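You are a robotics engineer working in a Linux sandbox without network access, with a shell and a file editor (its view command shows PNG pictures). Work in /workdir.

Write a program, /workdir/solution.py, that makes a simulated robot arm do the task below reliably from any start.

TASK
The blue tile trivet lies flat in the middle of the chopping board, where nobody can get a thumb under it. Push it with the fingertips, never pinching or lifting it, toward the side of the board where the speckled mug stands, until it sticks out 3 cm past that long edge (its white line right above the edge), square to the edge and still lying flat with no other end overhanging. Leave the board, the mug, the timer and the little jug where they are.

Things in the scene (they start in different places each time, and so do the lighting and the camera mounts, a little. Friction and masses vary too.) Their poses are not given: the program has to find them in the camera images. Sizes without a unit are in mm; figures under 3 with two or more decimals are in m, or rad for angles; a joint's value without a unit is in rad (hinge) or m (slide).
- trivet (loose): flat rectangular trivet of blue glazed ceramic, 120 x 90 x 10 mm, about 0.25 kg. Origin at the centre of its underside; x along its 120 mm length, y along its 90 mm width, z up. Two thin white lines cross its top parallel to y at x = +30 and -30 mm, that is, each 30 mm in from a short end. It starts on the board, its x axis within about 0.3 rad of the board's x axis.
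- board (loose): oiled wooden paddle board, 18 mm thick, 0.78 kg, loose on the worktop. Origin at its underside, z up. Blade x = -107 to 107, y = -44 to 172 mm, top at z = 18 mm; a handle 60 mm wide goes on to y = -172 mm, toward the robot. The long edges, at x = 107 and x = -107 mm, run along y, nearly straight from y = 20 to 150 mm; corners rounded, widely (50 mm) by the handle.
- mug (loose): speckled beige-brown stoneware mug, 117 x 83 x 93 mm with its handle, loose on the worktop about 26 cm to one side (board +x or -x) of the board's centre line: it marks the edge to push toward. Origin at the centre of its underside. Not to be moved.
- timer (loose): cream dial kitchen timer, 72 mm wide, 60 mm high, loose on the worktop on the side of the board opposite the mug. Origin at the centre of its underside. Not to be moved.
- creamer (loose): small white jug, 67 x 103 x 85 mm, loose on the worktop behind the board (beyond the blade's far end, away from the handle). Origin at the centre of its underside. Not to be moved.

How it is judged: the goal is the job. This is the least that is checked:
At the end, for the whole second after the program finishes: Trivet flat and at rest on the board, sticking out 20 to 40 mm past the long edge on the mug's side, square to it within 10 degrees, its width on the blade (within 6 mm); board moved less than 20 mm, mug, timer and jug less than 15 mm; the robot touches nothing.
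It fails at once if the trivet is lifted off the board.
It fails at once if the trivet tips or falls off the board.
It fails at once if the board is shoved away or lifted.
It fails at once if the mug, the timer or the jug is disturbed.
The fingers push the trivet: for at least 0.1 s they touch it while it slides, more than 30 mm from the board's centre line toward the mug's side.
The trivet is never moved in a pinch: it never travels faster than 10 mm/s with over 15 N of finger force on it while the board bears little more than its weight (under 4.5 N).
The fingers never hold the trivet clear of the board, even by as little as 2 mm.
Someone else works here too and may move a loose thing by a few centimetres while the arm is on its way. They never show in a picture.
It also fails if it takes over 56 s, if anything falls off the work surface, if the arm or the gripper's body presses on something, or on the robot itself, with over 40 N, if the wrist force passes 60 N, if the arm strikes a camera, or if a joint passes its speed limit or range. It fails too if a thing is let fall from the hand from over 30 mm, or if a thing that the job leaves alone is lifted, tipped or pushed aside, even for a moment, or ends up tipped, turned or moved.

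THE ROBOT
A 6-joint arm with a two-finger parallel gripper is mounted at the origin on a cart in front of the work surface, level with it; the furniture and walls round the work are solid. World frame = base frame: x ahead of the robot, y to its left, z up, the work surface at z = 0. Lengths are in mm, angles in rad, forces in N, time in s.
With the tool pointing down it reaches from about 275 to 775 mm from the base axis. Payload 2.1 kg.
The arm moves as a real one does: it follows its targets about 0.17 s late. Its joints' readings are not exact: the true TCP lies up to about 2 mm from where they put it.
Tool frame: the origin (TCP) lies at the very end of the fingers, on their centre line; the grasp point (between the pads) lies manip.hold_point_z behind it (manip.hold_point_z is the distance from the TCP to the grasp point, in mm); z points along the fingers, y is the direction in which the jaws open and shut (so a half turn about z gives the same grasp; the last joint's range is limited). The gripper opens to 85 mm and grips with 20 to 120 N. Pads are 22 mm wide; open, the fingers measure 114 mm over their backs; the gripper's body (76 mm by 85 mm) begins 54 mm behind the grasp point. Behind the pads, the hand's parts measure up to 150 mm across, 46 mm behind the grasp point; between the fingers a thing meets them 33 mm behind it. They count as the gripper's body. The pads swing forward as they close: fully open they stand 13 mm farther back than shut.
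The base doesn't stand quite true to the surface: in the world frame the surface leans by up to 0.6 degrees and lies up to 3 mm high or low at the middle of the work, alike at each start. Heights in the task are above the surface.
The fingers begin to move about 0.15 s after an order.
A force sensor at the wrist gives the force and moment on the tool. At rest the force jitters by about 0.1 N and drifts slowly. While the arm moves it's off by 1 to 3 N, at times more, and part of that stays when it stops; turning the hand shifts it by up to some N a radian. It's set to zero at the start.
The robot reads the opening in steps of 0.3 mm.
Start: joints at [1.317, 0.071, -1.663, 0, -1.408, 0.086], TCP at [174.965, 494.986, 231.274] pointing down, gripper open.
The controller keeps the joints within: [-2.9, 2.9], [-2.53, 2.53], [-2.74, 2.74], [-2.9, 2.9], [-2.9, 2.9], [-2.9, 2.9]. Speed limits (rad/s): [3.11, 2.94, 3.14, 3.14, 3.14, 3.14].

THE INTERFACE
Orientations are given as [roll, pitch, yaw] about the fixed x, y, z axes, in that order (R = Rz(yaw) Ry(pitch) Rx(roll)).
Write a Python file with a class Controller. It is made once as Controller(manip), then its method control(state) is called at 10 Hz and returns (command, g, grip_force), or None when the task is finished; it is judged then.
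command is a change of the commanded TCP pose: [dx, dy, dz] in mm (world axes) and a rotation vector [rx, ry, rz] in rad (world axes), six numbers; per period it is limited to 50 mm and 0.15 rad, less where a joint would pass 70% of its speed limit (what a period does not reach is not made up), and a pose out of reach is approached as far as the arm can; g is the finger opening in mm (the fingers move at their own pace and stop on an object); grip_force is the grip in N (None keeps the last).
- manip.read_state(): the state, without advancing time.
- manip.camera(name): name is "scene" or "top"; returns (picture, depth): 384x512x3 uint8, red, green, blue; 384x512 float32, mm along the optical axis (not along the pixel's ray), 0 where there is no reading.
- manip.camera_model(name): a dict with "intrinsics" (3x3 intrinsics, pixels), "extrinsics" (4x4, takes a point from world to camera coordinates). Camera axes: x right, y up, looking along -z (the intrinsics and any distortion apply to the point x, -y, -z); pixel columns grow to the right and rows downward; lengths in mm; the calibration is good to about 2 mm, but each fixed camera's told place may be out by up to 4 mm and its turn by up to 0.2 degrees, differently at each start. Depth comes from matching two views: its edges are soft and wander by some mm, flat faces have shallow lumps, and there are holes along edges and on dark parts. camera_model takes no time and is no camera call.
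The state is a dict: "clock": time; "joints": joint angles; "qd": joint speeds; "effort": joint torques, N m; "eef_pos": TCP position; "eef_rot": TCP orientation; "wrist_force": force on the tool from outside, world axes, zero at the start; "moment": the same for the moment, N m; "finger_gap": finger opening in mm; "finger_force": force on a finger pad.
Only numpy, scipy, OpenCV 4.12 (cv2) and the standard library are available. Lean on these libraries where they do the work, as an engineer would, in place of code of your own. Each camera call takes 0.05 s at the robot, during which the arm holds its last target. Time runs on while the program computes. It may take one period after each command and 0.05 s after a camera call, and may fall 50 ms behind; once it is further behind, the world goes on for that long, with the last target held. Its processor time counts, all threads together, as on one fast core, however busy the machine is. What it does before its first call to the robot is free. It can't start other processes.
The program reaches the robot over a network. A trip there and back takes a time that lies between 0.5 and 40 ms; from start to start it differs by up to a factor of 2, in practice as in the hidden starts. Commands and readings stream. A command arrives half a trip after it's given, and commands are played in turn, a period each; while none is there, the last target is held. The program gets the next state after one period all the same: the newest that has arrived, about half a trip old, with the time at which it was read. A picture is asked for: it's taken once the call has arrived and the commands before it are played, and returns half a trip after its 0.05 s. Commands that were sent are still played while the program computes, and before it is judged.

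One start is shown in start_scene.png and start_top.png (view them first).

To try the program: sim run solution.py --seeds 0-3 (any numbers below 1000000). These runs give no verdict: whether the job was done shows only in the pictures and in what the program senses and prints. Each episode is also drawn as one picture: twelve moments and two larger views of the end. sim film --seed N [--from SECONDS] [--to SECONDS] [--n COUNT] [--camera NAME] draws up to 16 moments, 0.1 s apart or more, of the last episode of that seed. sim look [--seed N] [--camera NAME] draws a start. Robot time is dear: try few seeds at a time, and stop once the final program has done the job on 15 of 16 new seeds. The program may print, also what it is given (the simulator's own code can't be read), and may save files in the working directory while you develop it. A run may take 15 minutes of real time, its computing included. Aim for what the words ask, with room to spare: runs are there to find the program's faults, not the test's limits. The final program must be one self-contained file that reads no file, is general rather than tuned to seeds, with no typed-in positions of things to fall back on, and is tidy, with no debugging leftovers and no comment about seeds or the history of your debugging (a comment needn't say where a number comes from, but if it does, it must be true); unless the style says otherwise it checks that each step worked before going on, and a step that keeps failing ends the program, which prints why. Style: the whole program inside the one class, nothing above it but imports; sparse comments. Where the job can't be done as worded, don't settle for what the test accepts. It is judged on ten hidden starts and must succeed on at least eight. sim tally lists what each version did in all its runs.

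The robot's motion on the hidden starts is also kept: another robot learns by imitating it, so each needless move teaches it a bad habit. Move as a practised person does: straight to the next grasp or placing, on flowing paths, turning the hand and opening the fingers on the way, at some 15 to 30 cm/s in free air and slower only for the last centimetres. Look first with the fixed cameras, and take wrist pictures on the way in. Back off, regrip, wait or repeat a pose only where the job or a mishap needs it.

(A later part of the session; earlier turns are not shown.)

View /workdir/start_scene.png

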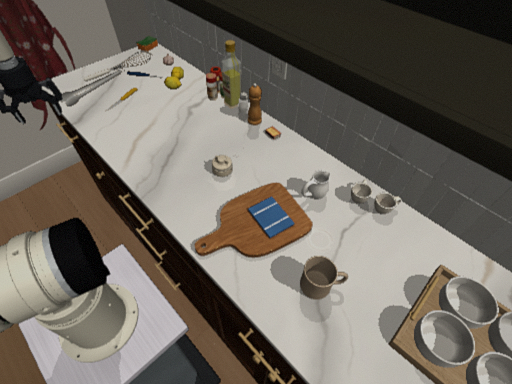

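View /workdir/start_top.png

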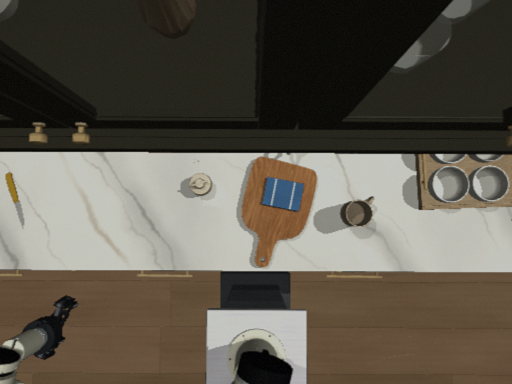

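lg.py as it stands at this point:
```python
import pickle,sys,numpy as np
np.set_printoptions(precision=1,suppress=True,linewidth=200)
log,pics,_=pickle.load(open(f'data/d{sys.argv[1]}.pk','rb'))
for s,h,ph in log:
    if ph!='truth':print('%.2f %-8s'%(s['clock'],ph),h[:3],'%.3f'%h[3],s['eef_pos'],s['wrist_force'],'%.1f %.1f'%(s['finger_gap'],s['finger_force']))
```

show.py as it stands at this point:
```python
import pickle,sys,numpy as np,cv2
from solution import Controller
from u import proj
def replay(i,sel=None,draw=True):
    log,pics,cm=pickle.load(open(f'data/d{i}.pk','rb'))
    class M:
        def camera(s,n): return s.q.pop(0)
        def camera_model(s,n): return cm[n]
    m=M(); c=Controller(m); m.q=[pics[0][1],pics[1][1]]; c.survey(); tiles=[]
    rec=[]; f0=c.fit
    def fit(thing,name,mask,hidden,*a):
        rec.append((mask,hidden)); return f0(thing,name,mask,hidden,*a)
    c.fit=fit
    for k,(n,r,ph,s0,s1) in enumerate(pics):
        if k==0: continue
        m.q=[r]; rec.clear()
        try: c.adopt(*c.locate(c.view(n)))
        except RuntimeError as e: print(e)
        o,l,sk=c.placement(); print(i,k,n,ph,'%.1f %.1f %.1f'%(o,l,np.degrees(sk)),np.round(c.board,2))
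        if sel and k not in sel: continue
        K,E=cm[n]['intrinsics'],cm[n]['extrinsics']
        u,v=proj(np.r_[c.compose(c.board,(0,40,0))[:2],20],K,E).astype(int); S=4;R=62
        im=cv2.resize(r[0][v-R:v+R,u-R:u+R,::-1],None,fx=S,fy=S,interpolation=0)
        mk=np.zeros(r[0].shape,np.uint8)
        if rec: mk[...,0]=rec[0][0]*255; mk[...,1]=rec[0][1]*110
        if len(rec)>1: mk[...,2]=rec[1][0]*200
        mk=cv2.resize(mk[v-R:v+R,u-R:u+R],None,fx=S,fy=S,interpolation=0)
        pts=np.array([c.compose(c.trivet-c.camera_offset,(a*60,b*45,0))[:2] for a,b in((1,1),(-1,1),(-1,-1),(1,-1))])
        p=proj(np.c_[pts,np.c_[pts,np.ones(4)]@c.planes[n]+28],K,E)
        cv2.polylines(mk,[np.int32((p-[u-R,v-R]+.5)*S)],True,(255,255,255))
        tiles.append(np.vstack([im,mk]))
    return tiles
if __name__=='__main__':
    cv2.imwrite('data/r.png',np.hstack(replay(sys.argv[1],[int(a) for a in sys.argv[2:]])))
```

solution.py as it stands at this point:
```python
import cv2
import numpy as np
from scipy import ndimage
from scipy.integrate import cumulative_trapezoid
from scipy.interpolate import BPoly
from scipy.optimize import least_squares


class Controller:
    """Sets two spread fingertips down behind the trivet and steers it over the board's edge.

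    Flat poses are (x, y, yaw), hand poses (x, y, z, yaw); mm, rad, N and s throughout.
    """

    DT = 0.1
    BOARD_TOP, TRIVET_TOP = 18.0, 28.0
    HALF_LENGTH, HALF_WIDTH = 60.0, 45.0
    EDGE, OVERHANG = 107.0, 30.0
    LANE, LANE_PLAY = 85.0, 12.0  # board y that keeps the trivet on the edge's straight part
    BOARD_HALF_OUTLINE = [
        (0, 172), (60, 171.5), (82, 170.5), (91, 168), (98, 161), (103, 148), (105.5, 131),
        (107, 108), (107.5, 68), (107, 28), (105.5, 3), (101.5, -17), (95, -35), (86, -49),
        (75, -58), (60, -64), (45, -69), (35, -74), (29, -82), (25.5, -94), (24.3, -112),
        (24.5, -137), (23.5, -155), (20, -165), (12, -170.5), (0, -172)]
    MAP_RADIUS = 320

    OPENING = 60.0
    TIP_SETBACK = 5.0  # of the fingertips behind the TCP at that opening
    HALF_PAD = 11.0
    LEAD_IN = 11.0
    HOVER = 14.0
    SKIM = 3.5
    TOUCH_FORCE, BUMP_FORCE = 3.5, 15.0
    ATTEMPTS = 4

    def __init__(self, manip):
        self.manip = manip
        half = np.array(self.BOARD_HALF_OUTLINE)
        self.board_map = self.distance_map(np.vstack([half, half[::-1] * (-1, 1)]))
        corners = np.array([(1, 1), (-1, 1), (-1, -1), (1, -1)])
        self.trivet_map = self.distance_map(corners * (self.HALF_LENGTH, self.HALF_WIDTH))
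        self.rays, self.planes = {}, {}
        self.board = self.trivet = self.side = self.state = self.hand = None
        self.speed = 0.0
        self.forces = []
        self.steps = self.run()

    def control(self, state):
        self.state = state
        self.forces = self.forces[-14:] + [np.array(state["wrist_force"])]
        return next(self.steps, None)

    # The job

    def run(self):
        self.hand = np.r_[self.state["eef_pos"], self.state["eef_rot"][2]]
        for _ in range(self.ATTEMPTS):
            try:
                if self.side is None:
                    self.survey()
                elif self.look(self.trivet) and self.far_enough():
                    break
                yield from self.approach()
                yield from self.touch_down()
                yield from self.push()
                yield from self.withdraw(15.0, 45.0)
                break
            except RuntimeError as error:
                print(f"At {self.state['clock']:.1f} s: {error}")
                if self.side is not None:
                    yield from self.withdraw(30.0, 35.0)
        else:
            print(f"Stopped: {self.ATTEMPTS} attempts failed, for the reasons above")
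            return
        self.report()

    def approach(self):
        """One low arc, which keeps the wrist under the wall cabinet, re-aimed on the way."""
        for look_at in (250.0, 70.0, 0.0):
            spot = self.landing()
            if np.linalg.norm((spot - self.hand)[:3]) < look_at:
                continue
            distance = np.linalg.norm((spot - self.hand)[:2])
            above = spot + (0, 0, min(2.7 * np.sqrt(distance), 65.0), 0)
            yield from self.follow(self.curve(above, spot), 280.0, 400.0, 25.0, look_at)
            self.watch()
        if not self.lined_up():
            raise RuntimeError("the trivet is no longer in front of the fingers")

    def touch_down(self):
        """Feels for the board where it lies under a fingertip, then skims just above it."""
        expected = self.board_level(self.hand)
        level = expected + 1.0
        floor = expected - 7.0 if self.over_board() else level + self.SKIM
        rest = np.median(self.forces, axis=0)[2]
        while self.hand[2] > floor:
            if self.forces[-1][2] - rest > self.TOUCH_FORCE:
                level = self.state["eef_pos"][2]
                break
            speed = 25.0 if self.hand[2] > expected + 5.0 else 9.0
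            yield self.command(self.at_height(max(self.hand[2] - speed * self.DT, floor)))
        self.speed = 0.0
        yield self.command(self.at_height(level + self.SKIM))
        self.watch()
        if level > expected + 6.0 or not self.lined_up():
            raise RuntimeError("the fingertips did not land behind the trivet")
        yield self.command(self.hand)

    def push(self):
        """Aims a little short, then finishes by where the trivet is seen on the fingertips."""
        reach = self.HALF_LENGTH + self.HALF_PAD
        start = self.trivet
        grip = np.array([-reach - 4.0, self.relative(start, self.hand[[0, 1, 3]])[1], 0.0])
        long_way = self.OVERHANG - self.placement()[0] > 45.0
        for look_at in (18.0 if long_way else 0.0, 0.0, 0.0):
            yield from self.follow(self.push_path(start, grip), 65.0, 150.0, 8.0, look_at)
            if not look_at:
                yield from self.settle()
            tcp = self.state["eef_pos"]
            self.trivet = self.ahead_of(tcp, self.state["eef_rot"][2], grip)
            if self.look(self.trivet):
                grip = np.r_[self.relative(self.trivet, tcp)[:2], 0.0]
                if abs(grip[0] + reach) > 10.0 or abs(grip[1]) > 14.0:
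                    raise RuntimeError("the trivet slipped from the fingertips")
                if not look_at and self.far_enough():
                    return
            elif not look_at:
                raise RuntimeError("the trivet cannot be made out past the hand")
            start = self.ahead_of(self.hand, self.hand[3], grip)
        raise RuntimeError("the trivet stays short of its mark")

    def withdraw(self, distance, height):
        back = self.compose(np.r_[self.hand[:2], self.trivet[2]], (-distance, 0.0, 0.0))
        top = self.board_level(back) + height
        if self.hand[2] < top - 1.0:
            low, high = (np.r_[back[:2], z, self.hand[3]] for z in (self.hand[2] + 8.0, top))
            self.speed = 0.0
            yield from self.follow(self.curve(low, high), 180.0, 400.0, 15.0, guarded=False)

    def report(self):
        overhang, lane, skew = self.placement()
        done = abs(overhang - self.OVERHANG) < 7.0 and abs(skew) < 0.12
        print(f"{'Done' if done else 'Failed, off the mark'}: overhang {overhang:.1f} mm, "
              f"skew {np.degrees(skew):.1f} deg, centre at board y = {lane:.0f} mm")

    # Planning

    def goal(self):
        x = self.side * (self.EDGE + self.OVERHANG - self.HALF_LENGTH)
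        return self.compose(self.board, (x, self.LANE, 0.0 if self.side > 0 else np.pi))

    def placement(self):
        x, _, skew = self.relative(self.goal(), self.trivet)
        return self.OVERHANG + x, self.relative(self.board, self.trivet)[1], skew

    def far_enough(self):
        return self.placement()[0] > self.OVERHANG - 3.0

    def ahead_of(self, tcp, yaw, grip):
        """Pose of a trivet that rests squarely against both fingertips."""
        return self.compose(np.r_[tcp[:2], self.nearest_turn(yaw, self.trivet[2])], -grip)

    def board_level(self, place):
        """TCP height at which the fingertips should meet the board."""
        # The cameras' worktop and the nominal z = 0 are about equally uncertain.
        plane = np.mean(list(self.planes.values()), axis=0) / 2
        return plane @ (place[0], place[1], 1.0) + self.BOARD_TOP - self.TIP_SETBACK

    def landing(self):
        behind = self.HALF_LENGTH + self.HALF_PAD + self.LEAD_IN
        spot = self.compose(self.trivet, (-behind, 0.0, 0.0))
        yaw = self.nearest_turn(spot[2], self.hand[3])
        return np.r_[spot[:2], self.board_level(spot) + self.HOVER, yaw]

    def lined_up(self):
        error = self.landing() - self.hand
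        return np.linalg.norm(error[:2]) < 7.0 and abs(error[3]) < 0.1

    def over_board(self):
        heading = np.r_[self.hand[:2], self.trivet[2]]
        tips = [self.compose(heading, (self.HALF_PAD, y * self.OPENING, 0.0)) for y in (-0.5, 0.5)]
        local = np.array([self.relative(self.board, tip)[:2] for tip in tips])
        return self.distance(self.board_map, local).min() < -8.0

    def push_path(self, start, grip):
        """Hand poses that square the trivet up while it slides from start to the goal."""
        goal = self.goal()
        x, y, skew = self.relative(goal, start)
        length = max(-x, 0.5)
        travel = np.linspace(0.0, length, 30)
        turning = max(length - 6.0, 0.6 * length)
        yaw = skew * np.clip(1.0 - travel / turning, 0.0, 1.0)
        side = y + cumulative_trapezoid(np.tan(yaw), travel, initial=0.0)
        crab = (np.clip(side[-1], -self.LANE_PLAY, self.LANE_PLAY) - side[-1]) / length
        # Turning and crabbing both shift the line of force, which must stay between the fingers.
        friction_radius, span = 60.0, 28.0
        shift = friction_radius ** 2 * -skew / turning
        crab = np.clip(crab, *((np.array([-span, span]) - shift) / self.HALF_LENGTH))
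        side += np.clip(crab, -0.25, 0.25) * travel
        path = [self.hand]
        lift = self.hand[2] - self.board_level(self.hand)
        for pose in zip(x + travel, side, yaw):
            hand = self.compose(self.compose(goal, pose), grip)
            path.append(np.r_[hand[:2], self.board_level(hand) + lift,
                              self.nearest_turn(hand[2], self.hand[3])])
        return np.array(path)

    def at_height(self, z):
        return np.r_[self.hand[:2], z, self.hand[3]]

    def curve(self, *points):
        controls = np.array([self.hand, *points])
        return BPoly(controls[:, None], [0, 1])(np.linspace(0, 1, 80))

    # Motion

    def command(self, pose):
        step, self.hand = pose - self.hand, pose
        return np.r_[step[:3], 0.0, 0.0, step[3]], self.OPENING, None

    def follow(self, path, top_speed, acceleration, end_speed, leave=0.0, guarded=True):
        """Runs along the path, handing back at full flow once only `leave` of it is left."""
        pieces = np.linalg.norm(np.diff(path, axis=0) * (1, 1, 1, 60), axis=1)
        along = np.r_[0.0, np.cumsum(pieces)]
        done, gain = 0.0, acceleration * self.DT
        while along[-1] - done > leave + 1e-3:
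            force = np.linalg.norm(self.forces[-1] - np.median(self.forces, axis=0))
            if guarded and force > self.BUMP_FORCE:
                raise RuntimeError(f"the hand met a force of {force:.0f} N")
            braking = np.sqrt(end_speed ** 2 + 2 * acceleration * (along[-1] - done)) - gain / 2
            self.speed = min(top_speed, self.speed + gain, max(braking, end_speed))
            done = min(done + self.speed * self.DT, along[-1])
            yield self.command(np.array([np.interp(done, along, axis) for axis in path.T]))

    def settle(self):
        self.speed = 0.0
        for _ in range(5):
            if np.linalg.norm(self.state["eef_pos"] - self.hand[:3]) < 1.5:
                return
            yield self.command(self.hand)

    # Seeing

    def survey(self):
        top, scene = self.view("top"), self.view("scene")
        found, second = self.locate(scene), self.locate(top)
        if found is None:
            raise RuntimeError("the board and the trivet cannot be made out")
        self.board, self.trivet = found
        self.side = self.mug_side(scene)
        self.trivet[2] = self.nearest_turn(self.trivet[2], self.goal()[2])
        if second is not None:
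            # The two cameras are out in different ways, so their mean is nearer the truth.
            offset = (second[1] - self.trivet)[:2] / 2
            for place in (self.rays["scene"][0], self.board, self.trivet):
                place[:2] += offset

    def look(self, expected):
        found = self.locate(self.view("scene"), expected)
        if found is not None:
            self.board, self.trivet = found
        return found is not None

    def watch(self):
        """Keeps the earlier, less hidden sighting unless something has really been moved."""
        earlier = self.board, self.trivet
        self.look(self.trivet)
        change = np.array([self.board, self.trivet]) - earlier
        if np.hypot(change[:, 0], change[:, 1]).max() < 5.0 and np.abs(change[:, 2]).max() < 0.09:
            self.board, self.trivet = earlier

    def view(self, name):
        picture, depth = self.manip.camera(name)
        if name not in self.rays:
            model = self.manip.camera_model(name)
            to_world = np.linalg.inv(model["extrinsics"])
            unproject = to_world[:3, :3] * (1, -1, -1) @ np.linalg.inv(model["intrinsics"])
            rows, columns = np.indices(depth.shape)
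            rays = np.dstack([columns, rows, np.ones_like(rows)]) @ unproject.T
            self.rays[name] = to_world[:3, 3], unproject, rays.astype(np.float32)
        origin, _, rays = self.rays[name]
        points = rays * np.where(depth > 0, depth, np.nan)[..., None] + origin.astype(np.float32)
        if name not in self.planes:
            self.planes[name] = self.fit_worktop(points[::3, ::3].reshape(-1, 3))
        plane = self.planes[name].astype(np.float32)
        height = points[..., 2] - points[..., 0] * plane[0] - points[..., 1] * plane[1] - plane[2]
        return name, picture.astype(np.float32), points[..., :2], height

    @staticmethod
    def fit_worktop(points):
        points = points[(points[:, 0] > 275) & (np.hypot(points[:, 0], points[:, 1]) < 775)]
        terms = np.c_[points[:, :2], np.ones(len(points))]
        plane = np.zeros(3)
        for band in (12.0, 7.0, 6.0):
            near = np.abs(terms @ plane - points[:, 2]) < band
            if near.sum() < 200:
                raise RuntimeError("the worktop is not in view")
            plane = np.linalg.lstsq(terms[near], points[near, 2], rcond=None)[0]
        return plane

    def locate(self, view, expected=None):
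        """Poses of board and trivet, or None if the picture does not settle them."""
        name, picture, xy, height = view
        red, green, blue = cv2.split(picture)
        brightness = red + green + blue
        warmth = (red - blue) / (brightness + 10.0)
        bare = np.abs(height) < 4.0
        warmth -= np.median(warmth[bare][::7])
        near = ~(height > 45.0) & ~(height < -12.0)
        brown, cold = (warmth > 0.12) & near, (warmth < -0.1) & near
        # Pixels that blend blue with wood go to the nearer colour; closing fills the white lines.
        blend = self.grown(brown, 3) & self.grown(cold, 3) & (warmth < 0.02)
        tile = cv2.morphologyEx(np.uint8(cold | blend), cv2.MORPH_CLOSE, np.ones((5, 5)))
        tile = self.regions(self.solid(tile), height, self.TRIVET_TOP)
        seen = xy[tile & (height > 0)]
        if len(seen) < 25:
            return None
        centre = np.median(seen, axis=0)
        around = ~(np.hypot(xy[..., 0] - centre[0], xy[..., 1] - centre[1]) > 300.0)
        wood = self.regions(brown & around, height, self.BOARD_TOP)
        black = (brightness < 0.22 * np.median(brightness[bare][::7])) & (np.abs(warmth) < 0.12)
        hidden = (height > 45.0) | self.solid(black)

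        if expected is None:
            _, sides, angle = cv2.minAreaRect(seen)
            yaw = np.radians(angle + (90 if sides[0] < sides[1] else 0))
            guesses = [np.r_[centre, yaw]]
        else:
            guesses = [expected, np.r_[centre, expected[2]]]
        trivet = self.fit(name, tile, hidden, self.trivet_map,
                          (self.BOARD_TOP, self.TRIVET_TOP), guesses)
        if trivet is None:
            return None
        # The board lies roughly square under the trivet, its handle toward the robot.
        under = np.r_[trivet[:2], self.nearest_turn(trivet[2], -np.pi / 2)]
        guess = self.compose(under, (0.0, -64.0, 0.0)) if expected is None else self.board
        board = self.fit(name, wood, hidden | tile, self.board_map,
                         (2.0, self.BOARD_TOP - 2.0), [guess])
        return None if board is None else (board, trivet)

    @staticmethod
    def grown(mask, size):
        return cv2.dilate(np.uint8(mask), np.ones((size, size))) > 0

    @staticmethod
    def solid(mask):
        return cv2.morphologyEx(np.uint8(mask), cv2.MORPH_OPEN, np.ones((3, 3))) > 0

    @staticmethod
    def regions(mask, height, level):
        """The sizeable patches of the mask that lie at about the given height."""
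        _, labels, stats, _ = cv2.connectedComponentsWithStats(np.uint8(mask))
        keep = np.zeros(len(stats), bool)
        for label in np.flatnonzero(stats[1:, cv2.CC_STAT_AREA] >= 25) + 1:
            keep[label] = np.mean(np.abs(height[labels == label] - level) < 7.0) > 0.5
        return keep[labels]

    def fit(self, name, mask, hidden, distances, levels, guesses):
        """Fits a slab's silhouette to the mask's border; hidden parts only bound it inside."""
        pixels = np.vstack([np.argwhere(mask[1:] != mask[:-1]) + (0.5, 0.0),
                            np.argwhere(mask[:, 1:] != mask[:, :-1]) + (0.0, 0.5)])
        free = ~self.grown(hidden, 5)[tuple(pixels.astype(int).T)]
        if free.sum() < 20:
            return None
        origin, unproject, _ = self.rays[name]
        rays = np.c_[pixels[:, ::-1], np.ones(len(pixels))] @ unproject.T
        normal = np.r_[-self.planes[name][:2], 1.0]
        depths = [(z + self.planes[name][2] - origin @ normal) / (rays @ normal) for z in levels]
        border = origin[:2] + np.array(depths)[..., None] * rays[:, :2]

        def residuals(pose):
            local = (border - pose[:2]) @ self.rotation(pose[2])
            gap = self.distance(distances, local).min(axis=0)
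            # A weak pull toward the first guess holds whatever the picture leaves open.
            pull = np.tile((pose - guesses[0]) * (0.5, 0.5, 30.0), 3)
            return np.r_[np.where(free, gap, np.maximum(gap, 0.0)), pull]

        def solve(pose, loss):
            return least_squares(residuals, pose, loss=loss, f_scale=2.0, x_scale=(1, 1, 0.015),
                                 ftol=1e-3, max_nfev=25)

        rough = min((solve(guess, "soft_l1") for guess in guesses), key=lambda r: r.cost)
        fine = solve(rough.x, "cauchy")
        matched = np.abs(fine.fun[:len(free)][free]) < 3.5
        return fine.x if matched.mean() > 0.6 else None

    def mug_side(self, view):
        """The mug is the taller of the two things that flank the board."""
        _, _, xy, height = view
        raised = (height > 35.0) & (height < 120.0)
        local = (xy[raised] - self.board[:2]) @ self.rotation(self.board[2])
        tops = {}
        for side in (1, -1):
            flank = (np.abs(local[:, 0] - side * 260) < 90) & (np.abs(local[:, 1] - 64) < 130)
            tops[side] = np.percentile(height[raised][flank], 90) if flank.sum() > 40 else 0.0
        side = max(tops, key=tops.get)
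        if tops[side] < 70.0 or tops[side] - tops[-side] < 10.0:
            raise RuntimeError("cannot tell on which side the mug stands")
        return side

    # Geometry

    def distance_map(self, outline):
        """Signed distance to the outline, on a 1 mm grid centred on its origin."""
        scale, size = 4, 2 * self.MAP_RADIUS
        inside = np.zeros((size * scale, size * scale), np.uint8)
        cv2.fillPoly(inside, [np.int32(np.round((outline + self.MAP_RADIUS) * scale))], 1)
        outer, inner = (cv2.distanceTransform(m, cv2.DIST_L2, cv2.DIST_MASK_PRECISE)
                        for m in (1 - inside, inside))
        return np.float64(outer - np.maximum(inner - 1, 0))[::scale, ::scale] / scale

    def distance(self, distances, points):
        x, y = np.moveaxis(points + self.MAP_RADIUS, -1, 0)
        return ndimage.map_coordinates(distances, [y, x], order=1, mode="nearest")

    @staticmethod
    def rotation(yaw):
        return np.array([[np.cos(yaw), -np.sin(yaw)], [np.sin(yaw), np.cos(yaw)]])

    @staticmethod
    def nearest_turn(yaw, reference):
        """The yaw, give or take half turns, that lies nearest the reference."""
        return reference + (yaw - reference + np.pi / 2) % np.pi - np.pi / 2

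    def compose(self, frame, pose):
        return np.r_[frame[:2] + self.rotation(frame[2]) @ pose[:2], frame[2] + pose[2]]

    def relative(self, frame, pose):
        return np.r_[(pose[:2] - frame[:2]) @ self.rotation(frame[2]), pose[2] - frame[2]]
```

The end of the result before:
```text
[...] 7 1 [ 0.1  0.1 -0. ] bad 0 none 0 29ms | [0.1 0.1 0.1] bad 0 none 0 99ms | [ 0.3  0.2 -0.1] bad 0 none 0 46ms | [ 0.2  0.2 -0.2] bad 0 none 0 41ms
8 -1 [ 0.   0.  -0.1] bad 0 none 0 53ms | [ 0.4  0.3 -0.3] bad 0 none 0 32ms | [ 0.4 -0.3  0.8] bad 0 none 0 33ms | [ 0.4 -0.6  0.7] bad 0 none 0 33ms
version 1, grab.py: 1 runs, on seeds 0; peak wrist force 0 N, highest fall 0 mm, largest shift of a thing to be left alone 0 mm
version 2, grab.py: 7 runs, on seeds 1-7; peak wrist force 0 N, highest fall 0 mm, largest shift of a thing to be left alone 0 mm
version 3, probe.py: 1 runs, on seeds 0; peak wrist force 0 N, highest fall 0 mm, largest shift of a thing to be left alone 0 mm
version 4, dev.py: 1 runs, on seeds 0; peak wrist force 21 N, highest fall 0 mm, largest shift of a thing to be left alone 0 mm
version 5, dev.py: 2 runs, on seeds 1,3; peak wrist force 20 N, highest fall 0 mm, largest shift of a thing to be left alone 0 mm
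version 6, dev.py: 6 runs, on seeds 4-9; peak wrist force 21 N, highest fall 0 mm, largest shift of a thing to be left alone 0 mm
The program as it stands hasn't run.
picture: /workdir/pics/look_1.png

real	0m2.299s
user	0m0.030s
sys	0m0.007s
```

```bash
cd /workdir; cat > scan.py <<'E'
import subprocess,cv2,numpy as np
for s in range(20,80):
    p=subprocess.run(['sim','look','--seed',str(s),'--camera','top'],capture_output=True,text=True).stdout.split()[-1]
    im=cv2.imread(p).astype(float); subprocess.run(['rm','-f',p]); k=im.shape[1]/512
    im=cv2.resize(im,(512,384)); w=(im[...,2]-im[...,0])/(im.sum(-1)+10)
    m=np.zeros(w.shape,bool); m[150:270,170:360]=1
    pts=np.argwhere((w<-.13)&m)[:,::-1].astype(np.float32)
    c,sz,a=cv2.minAreaRect(pts); a=(a+(90 if sz[0]<sz[1] else 0)+90)%180-90
    u,v=int(c[0]),int(c[1]); b=im.sum(-1)
    dk=lambda x0,x1:(b[165:250,x0:x1]<.4*np.median(b[165:250,x0:x1])).sum()
    print(s,'mug','L' if dk(u-115,u-52)>dk(u+52,u+115) else 'R','uv',u,v,'ang %.0f'%a)
E
python3 scan.py | sort -k3,3 -k8,8n
```

```text
60 mug L uv 293 203 ang -33
76 mug L uv 228 198 ang -23
53 mug L uv 244 208 ang -21
49 mug L uv 262 211 ang -20
20 mug L uv 259 209 ang -18
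41 mug L uv 249 205 ang -15
46 mug L uv 296 197 ang -15
59 mug L uv 235 210 ang -13
44 mug L uv 268 206 ang -11
36 mug L uv 276 211 ang -10
55 mug L uv 239 198 ang -7
62 mug L uv 254 203 ang -6
69 mug L uv 254 202 ang -6
28 mug L uv 232 200 ang 0
47 mug L uv 263 202 ang 0
57 mug L uv 269 210 ang 0
64 mug L uv 273 210 ang 2
51 mug L uv 274 199 ang 3
71 mug L uv 255 206 ang 6
63 mug L uv 234 207 ang 8
37 mug L uv 250 206 ang 9
24 mug L uv 272 201 ang 14
27 mug L uv 276 196 ang 18
77 mug L uv 256 196 ang 20
40 mug L uv 265 201 ang 22
23 mug L uv 255 197 ang 24
72 mug L uv 292 202 ang 29
35 mug R uv 254 213 ang -30
61 mug R uv 248 197 ang -24
34 mug R uv 239 203 ang -21
75 mug R uv 282 209 ang -21
50 mug R uv 236 202 ang -17
22 mug R uv 277 207 ang -16
42 mug R uv 254 203 ang -15
45 mug R uv 256 205 ang -15
74 mug R uv 262 199 ang -15
48 mug R uv 258 206 ang -9
43 mug R uv 287 201 ang -5
56 mug R uv 285 204 ang -5
73 mug R uv 259 212 ang -5
78 mug R uv 232 208 ang -5
25 mug R uv 279 207 ang -4
38 mug R uv 285 212 ang -4
68 mug R uv 246 208 ang -4
66 mug R uv 251 196 ang -3
32 mug R uv 261 205 ang 0
70 mug R uv 241 203 ang 2
26 mug R uv 278 204 ang 4
33 mug R uv 266 212 ang 6
54 mug R uv 253 208 ang 10
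30 mug R uv 271 199 ang 11
29 mug R uv 259 217 ang 12
31 mug R uv 287 202 ang 12
67 mug R uv 292 207 ang 13
39 mug R uv 267 197 ang 15
79 mug R uv 280 208 ang 21
58 mug R uv 241 208 ang 23
65 mug R uv 268 210 ang 25
21 mug R uv 259 203 ang 29
52 mug R uv 263 200 ang 33
```

```bash
cd /workdir; cat solution.py devtail.py > dev.py; sim run dev.py --seeds 23,72,52,60
```

```text
seed 23: ran (11.27 s, 0.06 s of it while the program computed)
  peaks (forces smoothed over 0.04 s; joint_speed as a share of its limit): {'wrist_N': 17.44, 'joint_speed': 0.3}
  printed:
    0.00 start     side -1 board [453.35  25.42  -1.8 ] over -55.4 y 66.7 skew -9.5  tcp rel 322.3 505.7 z-lvl 217.2
    2.06 approach  side -1 board [453.41  25.51  -1.8 ] over -55.3 y 66.7 skew -9.6  tcp rel 77.1 197.7 z-lvl 125.6
    2.81 approach  side -1 board [453.29  24.91  -1.81] over -52.9 y 67.3 skew -9.9  tcp rel -41.5 53.8 z-lvl 65.7
    3.36 approach  side -1 board [453.26  25.39  -1.8 ] over -55.8 y 68.4 skew -8.1  tcp rel -80.9 5.9 z-lvl 19.7
    4.72 touch     side -1 board [453.21  25.48  -1.8 ] over -56.9 y 67.3 skew -9.6  tcp rel -80.4 0.4 z-lvl -1.5
    6.27 push      side -1 board [453.26  25.08  -1.81] over 2.3 y 73.4 skew 0.7  tcp rel -70.6 4.0 z-lvl 2.3
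    6.92 push      side -1 board [453.38  25.04  -1.81] over 28.9 y 73.1 skew 2.2  tcp rel -70.1 2.8 z-lvl 2.2
    Done: overhang 28.9 mm, skew 2.2 deg, centre at board y = 73 mm
    9.87 truth     side -1 board [453.33  25.23  -1.8 ] over 30.1 y 71.6 skew 0.6  tcp rel 145.4 330.9 z-lvl 185.9
    9.87 truth     side -1 board [454.88  23.92  -1.81] over 30.1 y 71.1 skew 0.6  tcp rel 145.7 332.7 z-lvl 185.9
    saved 10
seed 72: ran (11.89 s, 0.07 s of it while the program computed)
  peaks (forces smoothed over 0.04 s; joint_speed as a share of its limit): {'wrist_N': 15.18, 'joint_speed': 0.31}
  printed:
    0.00 start     side -1 board [459.85 -87.42  -1.8 ] over -57.1 y 51.5 skew -15.3  tcp rel 370.5 581.6 z-lvl 217.6
    2.38 approach  side -1 board [459.93 -87.42  -1.8 ] over -57.2 y 51.4 skew -15.4  tcp rel 77.5 204.4 z-lvl 117.6
    3.13 approach  side -1 board [459.84 -87.59  -1.8 ] over -55.8 y 51.7 skew -15.3  tcp rel -38.9 56.9 z-lvl 64.6
    3.68 approach  side -1 board [459.96 -87.46  -1.8 ] over -58.6 y 52.0 skew -14.7  tcp rel -79.7 4.8 z-lvl 20.2
    4.93 touch     side -1 board [460.04 -87.36  -1.8 ] over -59.4 y 51.1 skew -16.0  tcp rel -79.8 -0.5 z-lvl -0.8
    6.58 push      side -1 board [459.75 -87.52  -1.8 ] over -1.3 y 69.2 skew -2.2  tcp rel -68.4 1.7 z-lvl 3.1
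    7.23 push      side -1 board [459.71 -87.53  -1.8 ] over 28.7 y 71.5 skew 0.0  tcp rel -68.4 0.2 z-lvl 3.1
    Done: overhang 28.7 mm, skew 0.0 deg, centre at board y = 72 mm
    10.48 truth     side -1 board [459.86 -87.53  -1.8 ] over 35.3 y 70.5 skew 0.4  tcp rel 247.6 361.7 z-lvl 186.3
    10.48 truth     side -1 board [463.07 -88.29  -1.8 ] over 34.0 y 69.7 skew 0.7  tcp rel 251.0 362.7 z-lvl 186.3
    saved 9
seed 52: ran (10.68 s, 0.07 s of it while the program computed)
  peaks (forces smoothed over 0.04 s; joint_speed as a share of its limit): {'wrist_N': 18.26, 'joint_speed': 0.3}
  printed:
    0.00 start     side 1 board [452.05  13.27  -1.87] over -44.6 y 69.6 skew -16.4  tcp rel -230.1 -565.1 z-lvl 220.3
    1.87 approach  side 1 board [452.06  13.27  -1.87] over -44.6 y 69.7 skew -16.4  tcp rel -144.7 -239.1 z-lvl 131.7
    2.62 approach  side 1 board [452.09  13.28  -1.87] over -44.6 y 69.7 skew -16.5  tcp rel -97.6 -62.6 z-lvl 66.2
    3.17 approach  side 1 board [452.01  13.12  -1.87] over -45.0 y 69.7 skew -16.4  tcp rel -81.5 -2.1 z-lvl 18.7
    4.33 touch     side 1 board [451.88  13.11  -1.87] over -45.0 y 69.8 skew -16.4  tcp rel -82.0 0.1 z-lvl 0.8
    5.67 push      side 1 board [451.69  12.71  -1.88] over -2.7 y 71.7 skew -4.2  tcp rel -69.0 -1.2 z-lvl 4.8
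    6.42 push      side 1 board [451.81  13.55  -1.87] over 30.7 y 73.2 skew -0.1  tcp rel -69.1 -1.3 z-lvl 4.6
    Done: overhang 30.7 mm, skew -0.1 deg, centre at board y = 73 mm
    9.28 truth     side 1 board [452.32  14.14  -1.86] over 32.5 y 72.4 skew -0.2  tcp rel -292.6 -349.1 z-lvl 188.9
    9.28 truth     side 1 board [452.11   9.75  -1.87] over 31.1 y 72.1 skew -0.0  tcp rel -295.8 -349.5 z-lvl 188.9
    saved 11
seed 60: ran (11.79 s, 0.07 s of it while the program computed)
  peaks (forces smoothed over 0.04 s; joint_speed as a share of its limit): {'wrist_N': 18.03, 'joint_speed': 0.32}
  printed:
    0.00 start     side -1 board [443.38 -86.15  -1.28] over -65.6 y 57.4 skew 17.0  tcp rel 667.1 -48.7 z-lvl 220.3
    2.48 approach  side -1 board [443.33 -86.39  -1.28] over -65.5 y 57.5 skew 17.0  tcp rel 164.6 -16.3 z-lvl 114.5
    3.13 approach  side -1 board [443.4  -86.27  -1.28] over -65.5 y 57.6 skew 16.8  tcp rel 3.9 -5.3 z-lvl 69.6
    3.78 approach  side -1 board [443.14 -86.28  -1.28] over -65.7 y 57.6 skew 16.9  tcp rel -80.0 0.6 z-lvl 17.8
    4.93 touch     side -1 board [443.21 -86.25  -1.28] over -65.6 y 57.6 skew 16.9  tcp rel -82.2 -0.1 z-lvl 0.9
    6.58 push      side -1 board [443.37 -86.54  -1.28] over -3.5 y 62.8 skew 5.1  tcp rel -66.6 1.5 z-lvl 4.9
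    7.33 push      side -1 board [443.42 -86.59  -1.28] over 30.1 y 70.2 skew 0.8  tcp rel -67.3 1.3 z-lvl 4.7
    Done: overhang 30.1 mm, skew 0.8 deg, centre at board y = 70 mm
    10.38 truth     side -1 board [443.39 -86.43  -1.28] over 31.8 y 69.9 skew 0.8  tcp rel 347.8 140.2 z-lvl 189.1
    10.38 truth     side -1 board [444.37 -87.13  -1.28] over 32.2 y 70.7 skew 0.3  tcp rel 347.3 143.5 z-lvl 189.1
    saved 12
seed 23 drawn, picture: /workdir/pics/film_22_23.png
seed 52 drawn, picture: /workdir/pics/film_22_52.png
seed 60 drawn, picture: /workdir/pics/film_22_60.png
seed 72 drawn, picture: /workdir/pics/film_22_72.png
4 run
```

```bash
cd /workdir; python3 - <<'E'
s=open('show.py').read()
s=s.replace("def fit(thing,name,mask,hidden,*a):","def fit(name,mask,hidden,*a):").replace("f0(thing,name,","f0(name,")
s=s.replace("try: c.adopt(*c.locate(c.view(n)))","try: c.board,c.trivet=c.locate(c.view(n),c.trivet)").replace("except RuntimeError","except TypeError").replace("c.trivet-c.camera_offset","c.trivet-off").replace("tiles=[]","tiles=[]; off=np.r_[c.rays['scene'][0][:2]-np.linalg.inv(cm['scene']['extrinsics'])[:2,3],0]")
open('show.py','w').write(s)
E
python3 show.py 9 5 6 7 8; python3 lg.py 9 | tail -18
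```

View /workdir/data/r.png

```text
9 1 scene start -57.0 51.5 -15.4 [459.87 -87.42  -1.8 ]
9 2 scene approach -57.2 51.4 -15.4 [459.93 -87.42  -1.8 ]
9 3 scene approach -55.8 51.7 -15.3 [459.84 -87.59  -1.8 ]
9 4 scene approach -58.6 52.0 -14.7 [459.96 -87.46  -1.8 ]
9 5 scene touch -59.4 51.2 -15.8 [460.04 -87.37  -1.8 ]
9 6 scene push -1.4 69.1 -2.3 [459.75 -87.52  -1.8 ]
9 7 scene push 28.7 71.3 -0.5 [459.71 -87.53  -1.8 ]
9 8 scene truth 35.3 70.5 0.4 [459.86 -87.53  -1.8 ]
9 9 top truth 34.0 69.7 0.7 [463.07 -88.29  -1.8 ]
6.08 push     [ 507.9 -136.7   17. ] 1.228 [ 497.3 -149.    17.2] [-0.3 -1.3  0.1] 60.0 0.2
6.18 push     [ 512.  -131.8   17. ] 1.248 [ 501.5 -144.2   17.2] [-1.3 -0.7  0.3] 60.0 0.2
6.28 push     [ 515.9 -126.7   17. ] 1.267 [ 505.7 -139.4   17.2] [ 0.2 -0.7  0.9] 60.0 0.2
6.38 push     [ 519.7 -121.6   17. ] 1.287 [ 509.8 -134.5   17.2] [ 0.5 -0.2 -0.7] 60.0 0.2
6.48 push     [ 523.5 -116.4   17. ] 1.307 [ 513.8 -129.5   17.2] [ 0.1 -1.7 -0.1] 60.0 0.2
6.58 push     [ 526.  -110.5   17. ] 1.319 [ 517.6 -124.4   17.2] [ 0.5 -1.3 -0.2] 60.0 0.2
6.73 push     [ 528.3 -104.8   16.9] 1.331 [ 522.5 -117.6   17.1] [-0.2 -0.6  0.8] 60.0 0.3
6.83 push     [ 529.9 -100.4   16.9] 1.338 [ 524.7 -113.3   17.1] [-0.2  0.2  0.5] 60.0 0.2
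6.93 push     [530.7 -97.3  16.9] 1.338 [ 527.  -108.    17.2] [ 0.6 -0.3 -0.3] 60.0 0.2
7.03 push     [531.1 -95.7  16.9] 1.338 [ 528.9 -103.    17.1] [ 0.1 -1.   0.2] 60.0 0.2
7.13 push     [531.1 -95.6  16.9] 1.338 [530.1 -99.2  17.1] [ 0.3 -0.5 -0.1] 60.0 0.2
7.23 withdraw [530.4 -98.8  19.2] 1.338 [530.8 -96.8  17.1] [-0.3 -0.6 -0.5] 60.0 0.2
7.38 withdraw [ 529.2 -103.7   25.3] 1.338 [531.  -95.9  17.2] [0.3 0.1 0.2] 60.0 0.0
7.48 withdraw [ 528.2 -107.9   36.4] 1.338 [530.2 -97.1  17.9] [ 0.2  0.4 -0.3] 60.0 0.0
7.58 withdraw [ 527.8 -109.7   47.9] 1.338 [ 529.  -100.9   22.1] [ 1.3  1.  -0.9] 60.0 0.0
7.68 withdraw [ 527.7 -110.1   55.5] 1.338 [ 528.4 -105.4   31. ] [1.1 0.9 0.3] 60.0 0.0
7.78 withdraw [ 527.7 -110.2   59.1] 1.338 [ 528.4 -108.5   42.2] [ 0.2 -0.3 -1.1] 60.0 0.0
7.88 withdraw [ 527.7 -110.2   59.1] 1.338 [ 528.6 -109.8   51.6] [-0.   0.4  0.7] 60.0 0.0
```

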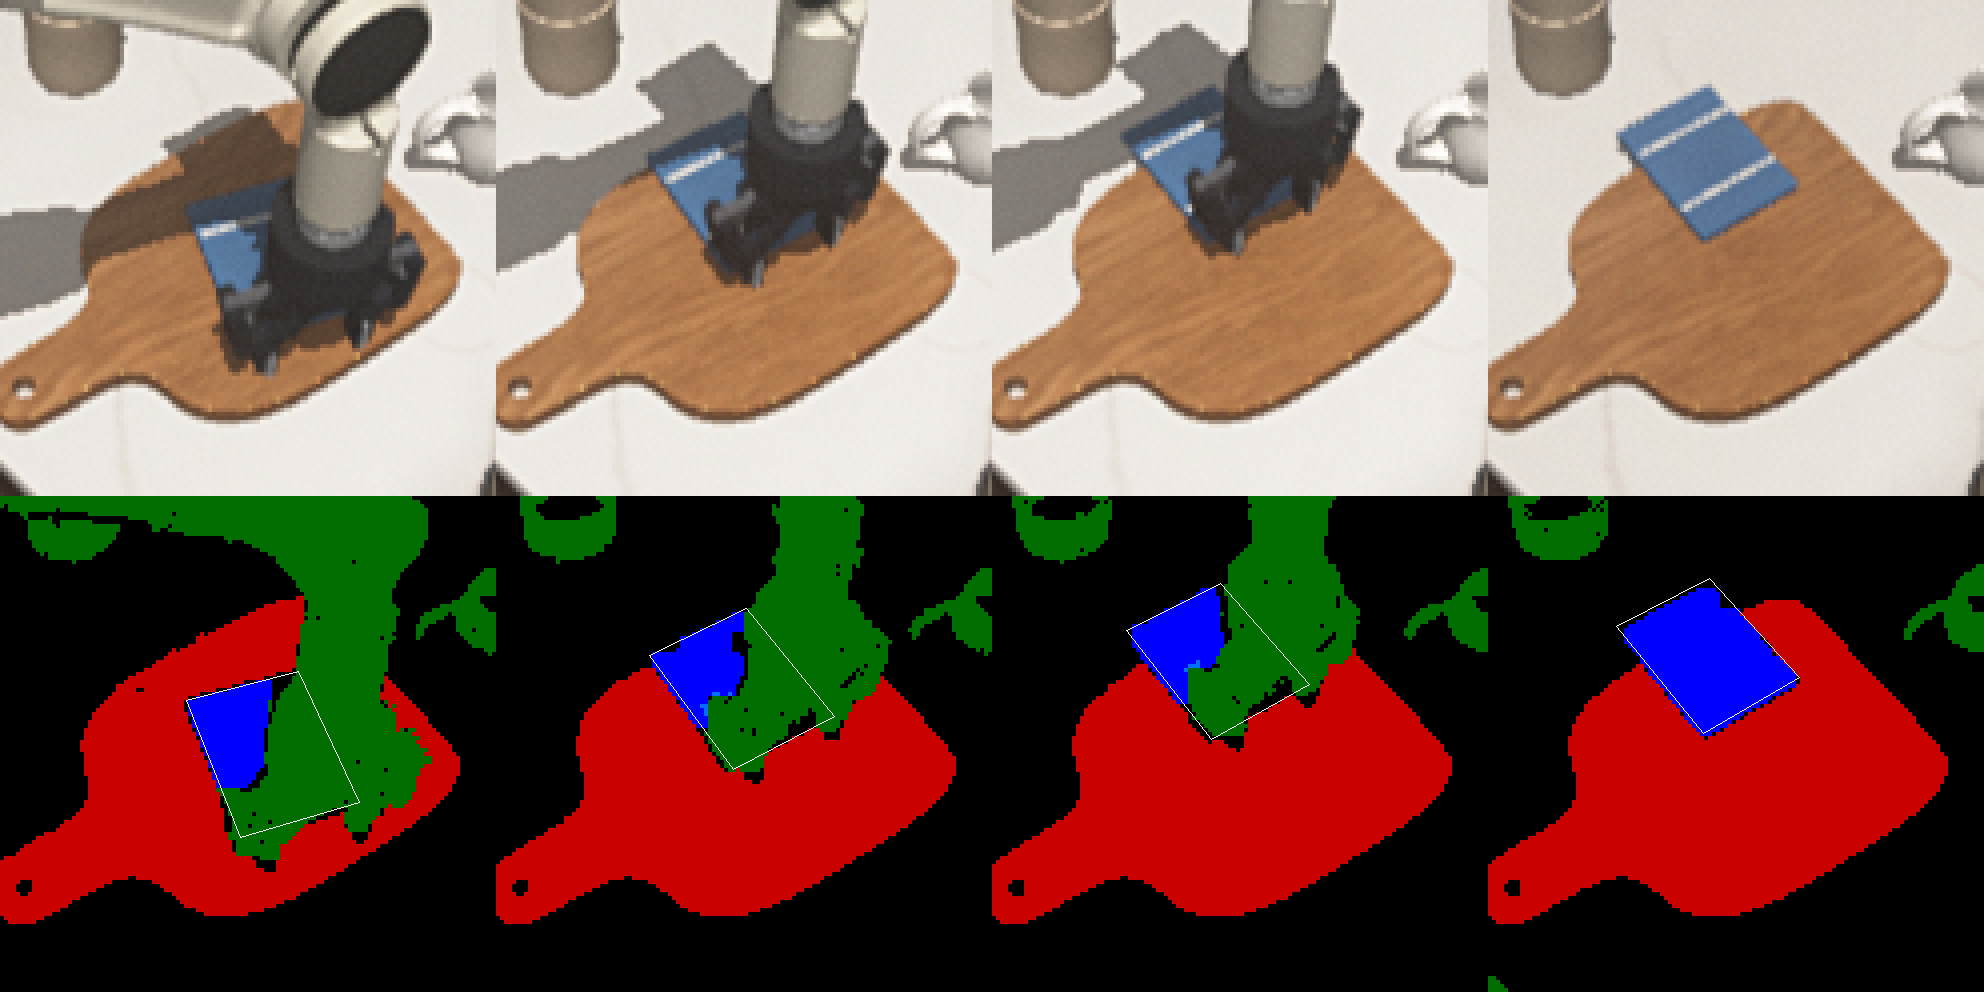

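```bash
cd /workdir; cat > bias.py <<'E'
import pickle,sys,numpy as np,time
from solution import Controller
R=[]
for i in range(1,int(sys.argv[1])+1):
    log,pics,cm=pickle.load(open(f'data/d{i}.pk','rb'))
    class M:
        def camera(s,n): return s.q.pop(0)
        def camera_model(s,n): return cm[n]
    m=M(); c=Controller(m); m.q=[pics[0][1],pics[1][1]]; c.survey(); o=[];tm=0
    for n,r,ph,s0,s1 in pics[2:]:
        m.q=[r]; t=time.process_time();c.board,c.trivet=c.locate(c.view(n),c.trivet);tm=max(tm,time.process_time()-t); o.append((ph,c.placement(),s0))
    p=[x for x in o if x[0]=='push'][-1]; h=[l[1] for l in log if l[2]=='push'][-1]
    rest=np.linalg.norm(h[:2]-p[2]['eef_pos'][:2])
    print(i,c.side,'end %.1f (+%.1f) scene %.1f top %.1f   skew %.1f %.1f %.1f  %.0fms'%(p[1][0],rest,o[-2][1][0],o[-1][1][0],*np.degrees([p[1][2],o[-2][1][2],o[-1][1][2]]),tm*1e3))
    R.append((c.side,p[1][0]+rest-o[-1][1][0],o[-2][1][0]-o[-1][1][0]))
R=np.array(R)
for s in(1,-1): print(s,R[R[:,0]==s].mean(0),R[R[:,0]==s].std(0))
E
python3 bias.py 12; cp solution.py data/v7.py; python3 - <<'E'
s=open('solution.py').read()
i=s.index("        brown, cold ="); j=s.index("        tile = self.regions(self.solid")
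s=s[:i]+'''        brown, cold = (warmth > 0.12) & near, (warmth < -0.1) & near
        tile = cold | self.fringe(cold, blue - red)
        tile = cv2.morphologyEx(np.uint8(tile), cv2.MORPH_CLOSE, np.ones((5, 5)))  # white lines
'''+s[j:]
s=s.replace('''    @staticmethod
    def grown(''','''    def fringe(self, mask, signal):
        """Blurred border pixels that are more like the mask's inside than its surroundings."""
        rim = self.grown(mask, 3)
        inside, outside = (
            cv2.blur(signal * part, (7, 7)) / (cv2.blur(np.float32(part), (7, 7)) + 1e-6)
            for part in (mask, ~rim))
        return rim & (signal > (inside + outside) / 2)

    @staticmethod
    def grown(''')
open('solution.py','w').write(s)
E
python3 bias.py 12; python3 show.py 9 5 6 7 8 >/dev/null
```

View /workdir/data/r.png

```text
1 1 end 31.7 (+0.6) scene 33.5 top 31.8   skew 0.1 0.3 0.6  43ms
2 1 end 32.0 (+1.1) scene 33.8 top 33.5   skew 0.3 -0.0 0.6  46ms
3 -1 end 29.3 (+0.7) scene 32.2 top 30.1   skew 1.6 0.9 0.7  47ms
4 1 end 28.8 (+0.7) scene 30.3 top 28.9   skew 0.8 1.0 0.7  40ms
5 1 end 29.6 (+0.6) scene 31.2 top 29.6   skew 0.5 0.4 0.7  43ms
6 -1 end 28.9 (+1.3) scene 32.3 top 32.3   skew 0.1 1.5 0.8  32ms
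7 1 end 29.1 (+0.6) scene 30.4 top 30.2   skew 1.3 0.9 0.7  48ms
8 -1 end 30.3 (+0.9) scene 32.4 top 31.6   skew 1.6 0.7 0.3  38ms
9 -1 end 28.7 (+1.3) scene 35.3 top 34.0   skew -0.5 0.4 0.7  49ms
10 -1 end 28.3 (+0.6) scene 30.0 top 30.1   skew 1.1 0.4 0.6  35ms
11 1 end 30.7 (+0.6) scene 32.5 top 31.1   skew -0.2 -0.2 -0.0  40ms
12 -1 end 30.1 (+0.6) scene 31.8 top 32.2   skew 1.1 0.8 0.3  34ms
1 [1.         0.14925629 1.08312842] [0.         0.48163956 0.61538665]
-1 [-1.         -1.56722424  0.59703036] [0.         1.28250531 0.84758996]
1 1 end 31.7 (+0.6) scene 33.6 top 31.9   skew 0.3 0.4 0.7  52ms
2 1 end 32.5 (+1.1) scene 33.9 top 33.5   skew -0.0 -0.1 0.6  46ms
3 -1 end 29.6 (+0.7) scene 31.5 top 30.2   skew 1.3 0.8 0.7  48ms
4 1 end 29.1 (+0.7) scene 30.2 top 29.0   skew 0.6 0.9 0.9  43ms
5 1 end 29.6 (+0.6) scene 31.2 top 29.8   skew 0.4 0.5 0.6  33ms
6 -1 end 29.3 (+1.3) scene 31.9 top 32.6   skew -0.6 0.2 0.8  34ms
7 1 end 29.1 (+0.6) scene 30.4 top 30.2   skew 1.0 0.8 0.6  30ms
8 -1 end 30.3 (+0.9) scene 32.2 top 32.0   skew 1.3 0.2 0.4  41ms
9 -1 end 32.2 (+1.3) scene 34.7 top 34.1   skew -0.0 0.9 0.8  43ms
10 -1 end 28.8 (+0.6) scene 30.3 top 30.5   skew 1.2 0.5 0.6  34ms
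11 1 end 30.7 (+0.6) scene 32.5 top 31.4   skew 0.2 -0.2 -0.2  49ms
12 -1 end 30.3 (+0.6) scene 31.9 top 32.5   skew 1.3 0.4 -0.0  34ms
1 [1.         0.16826013 1.0023335 ] [0.         0.40972806 0.52058282]
-1 [-1.         -0.97861853  0.10833769] [0.         0.71621867 0.68957859]
```

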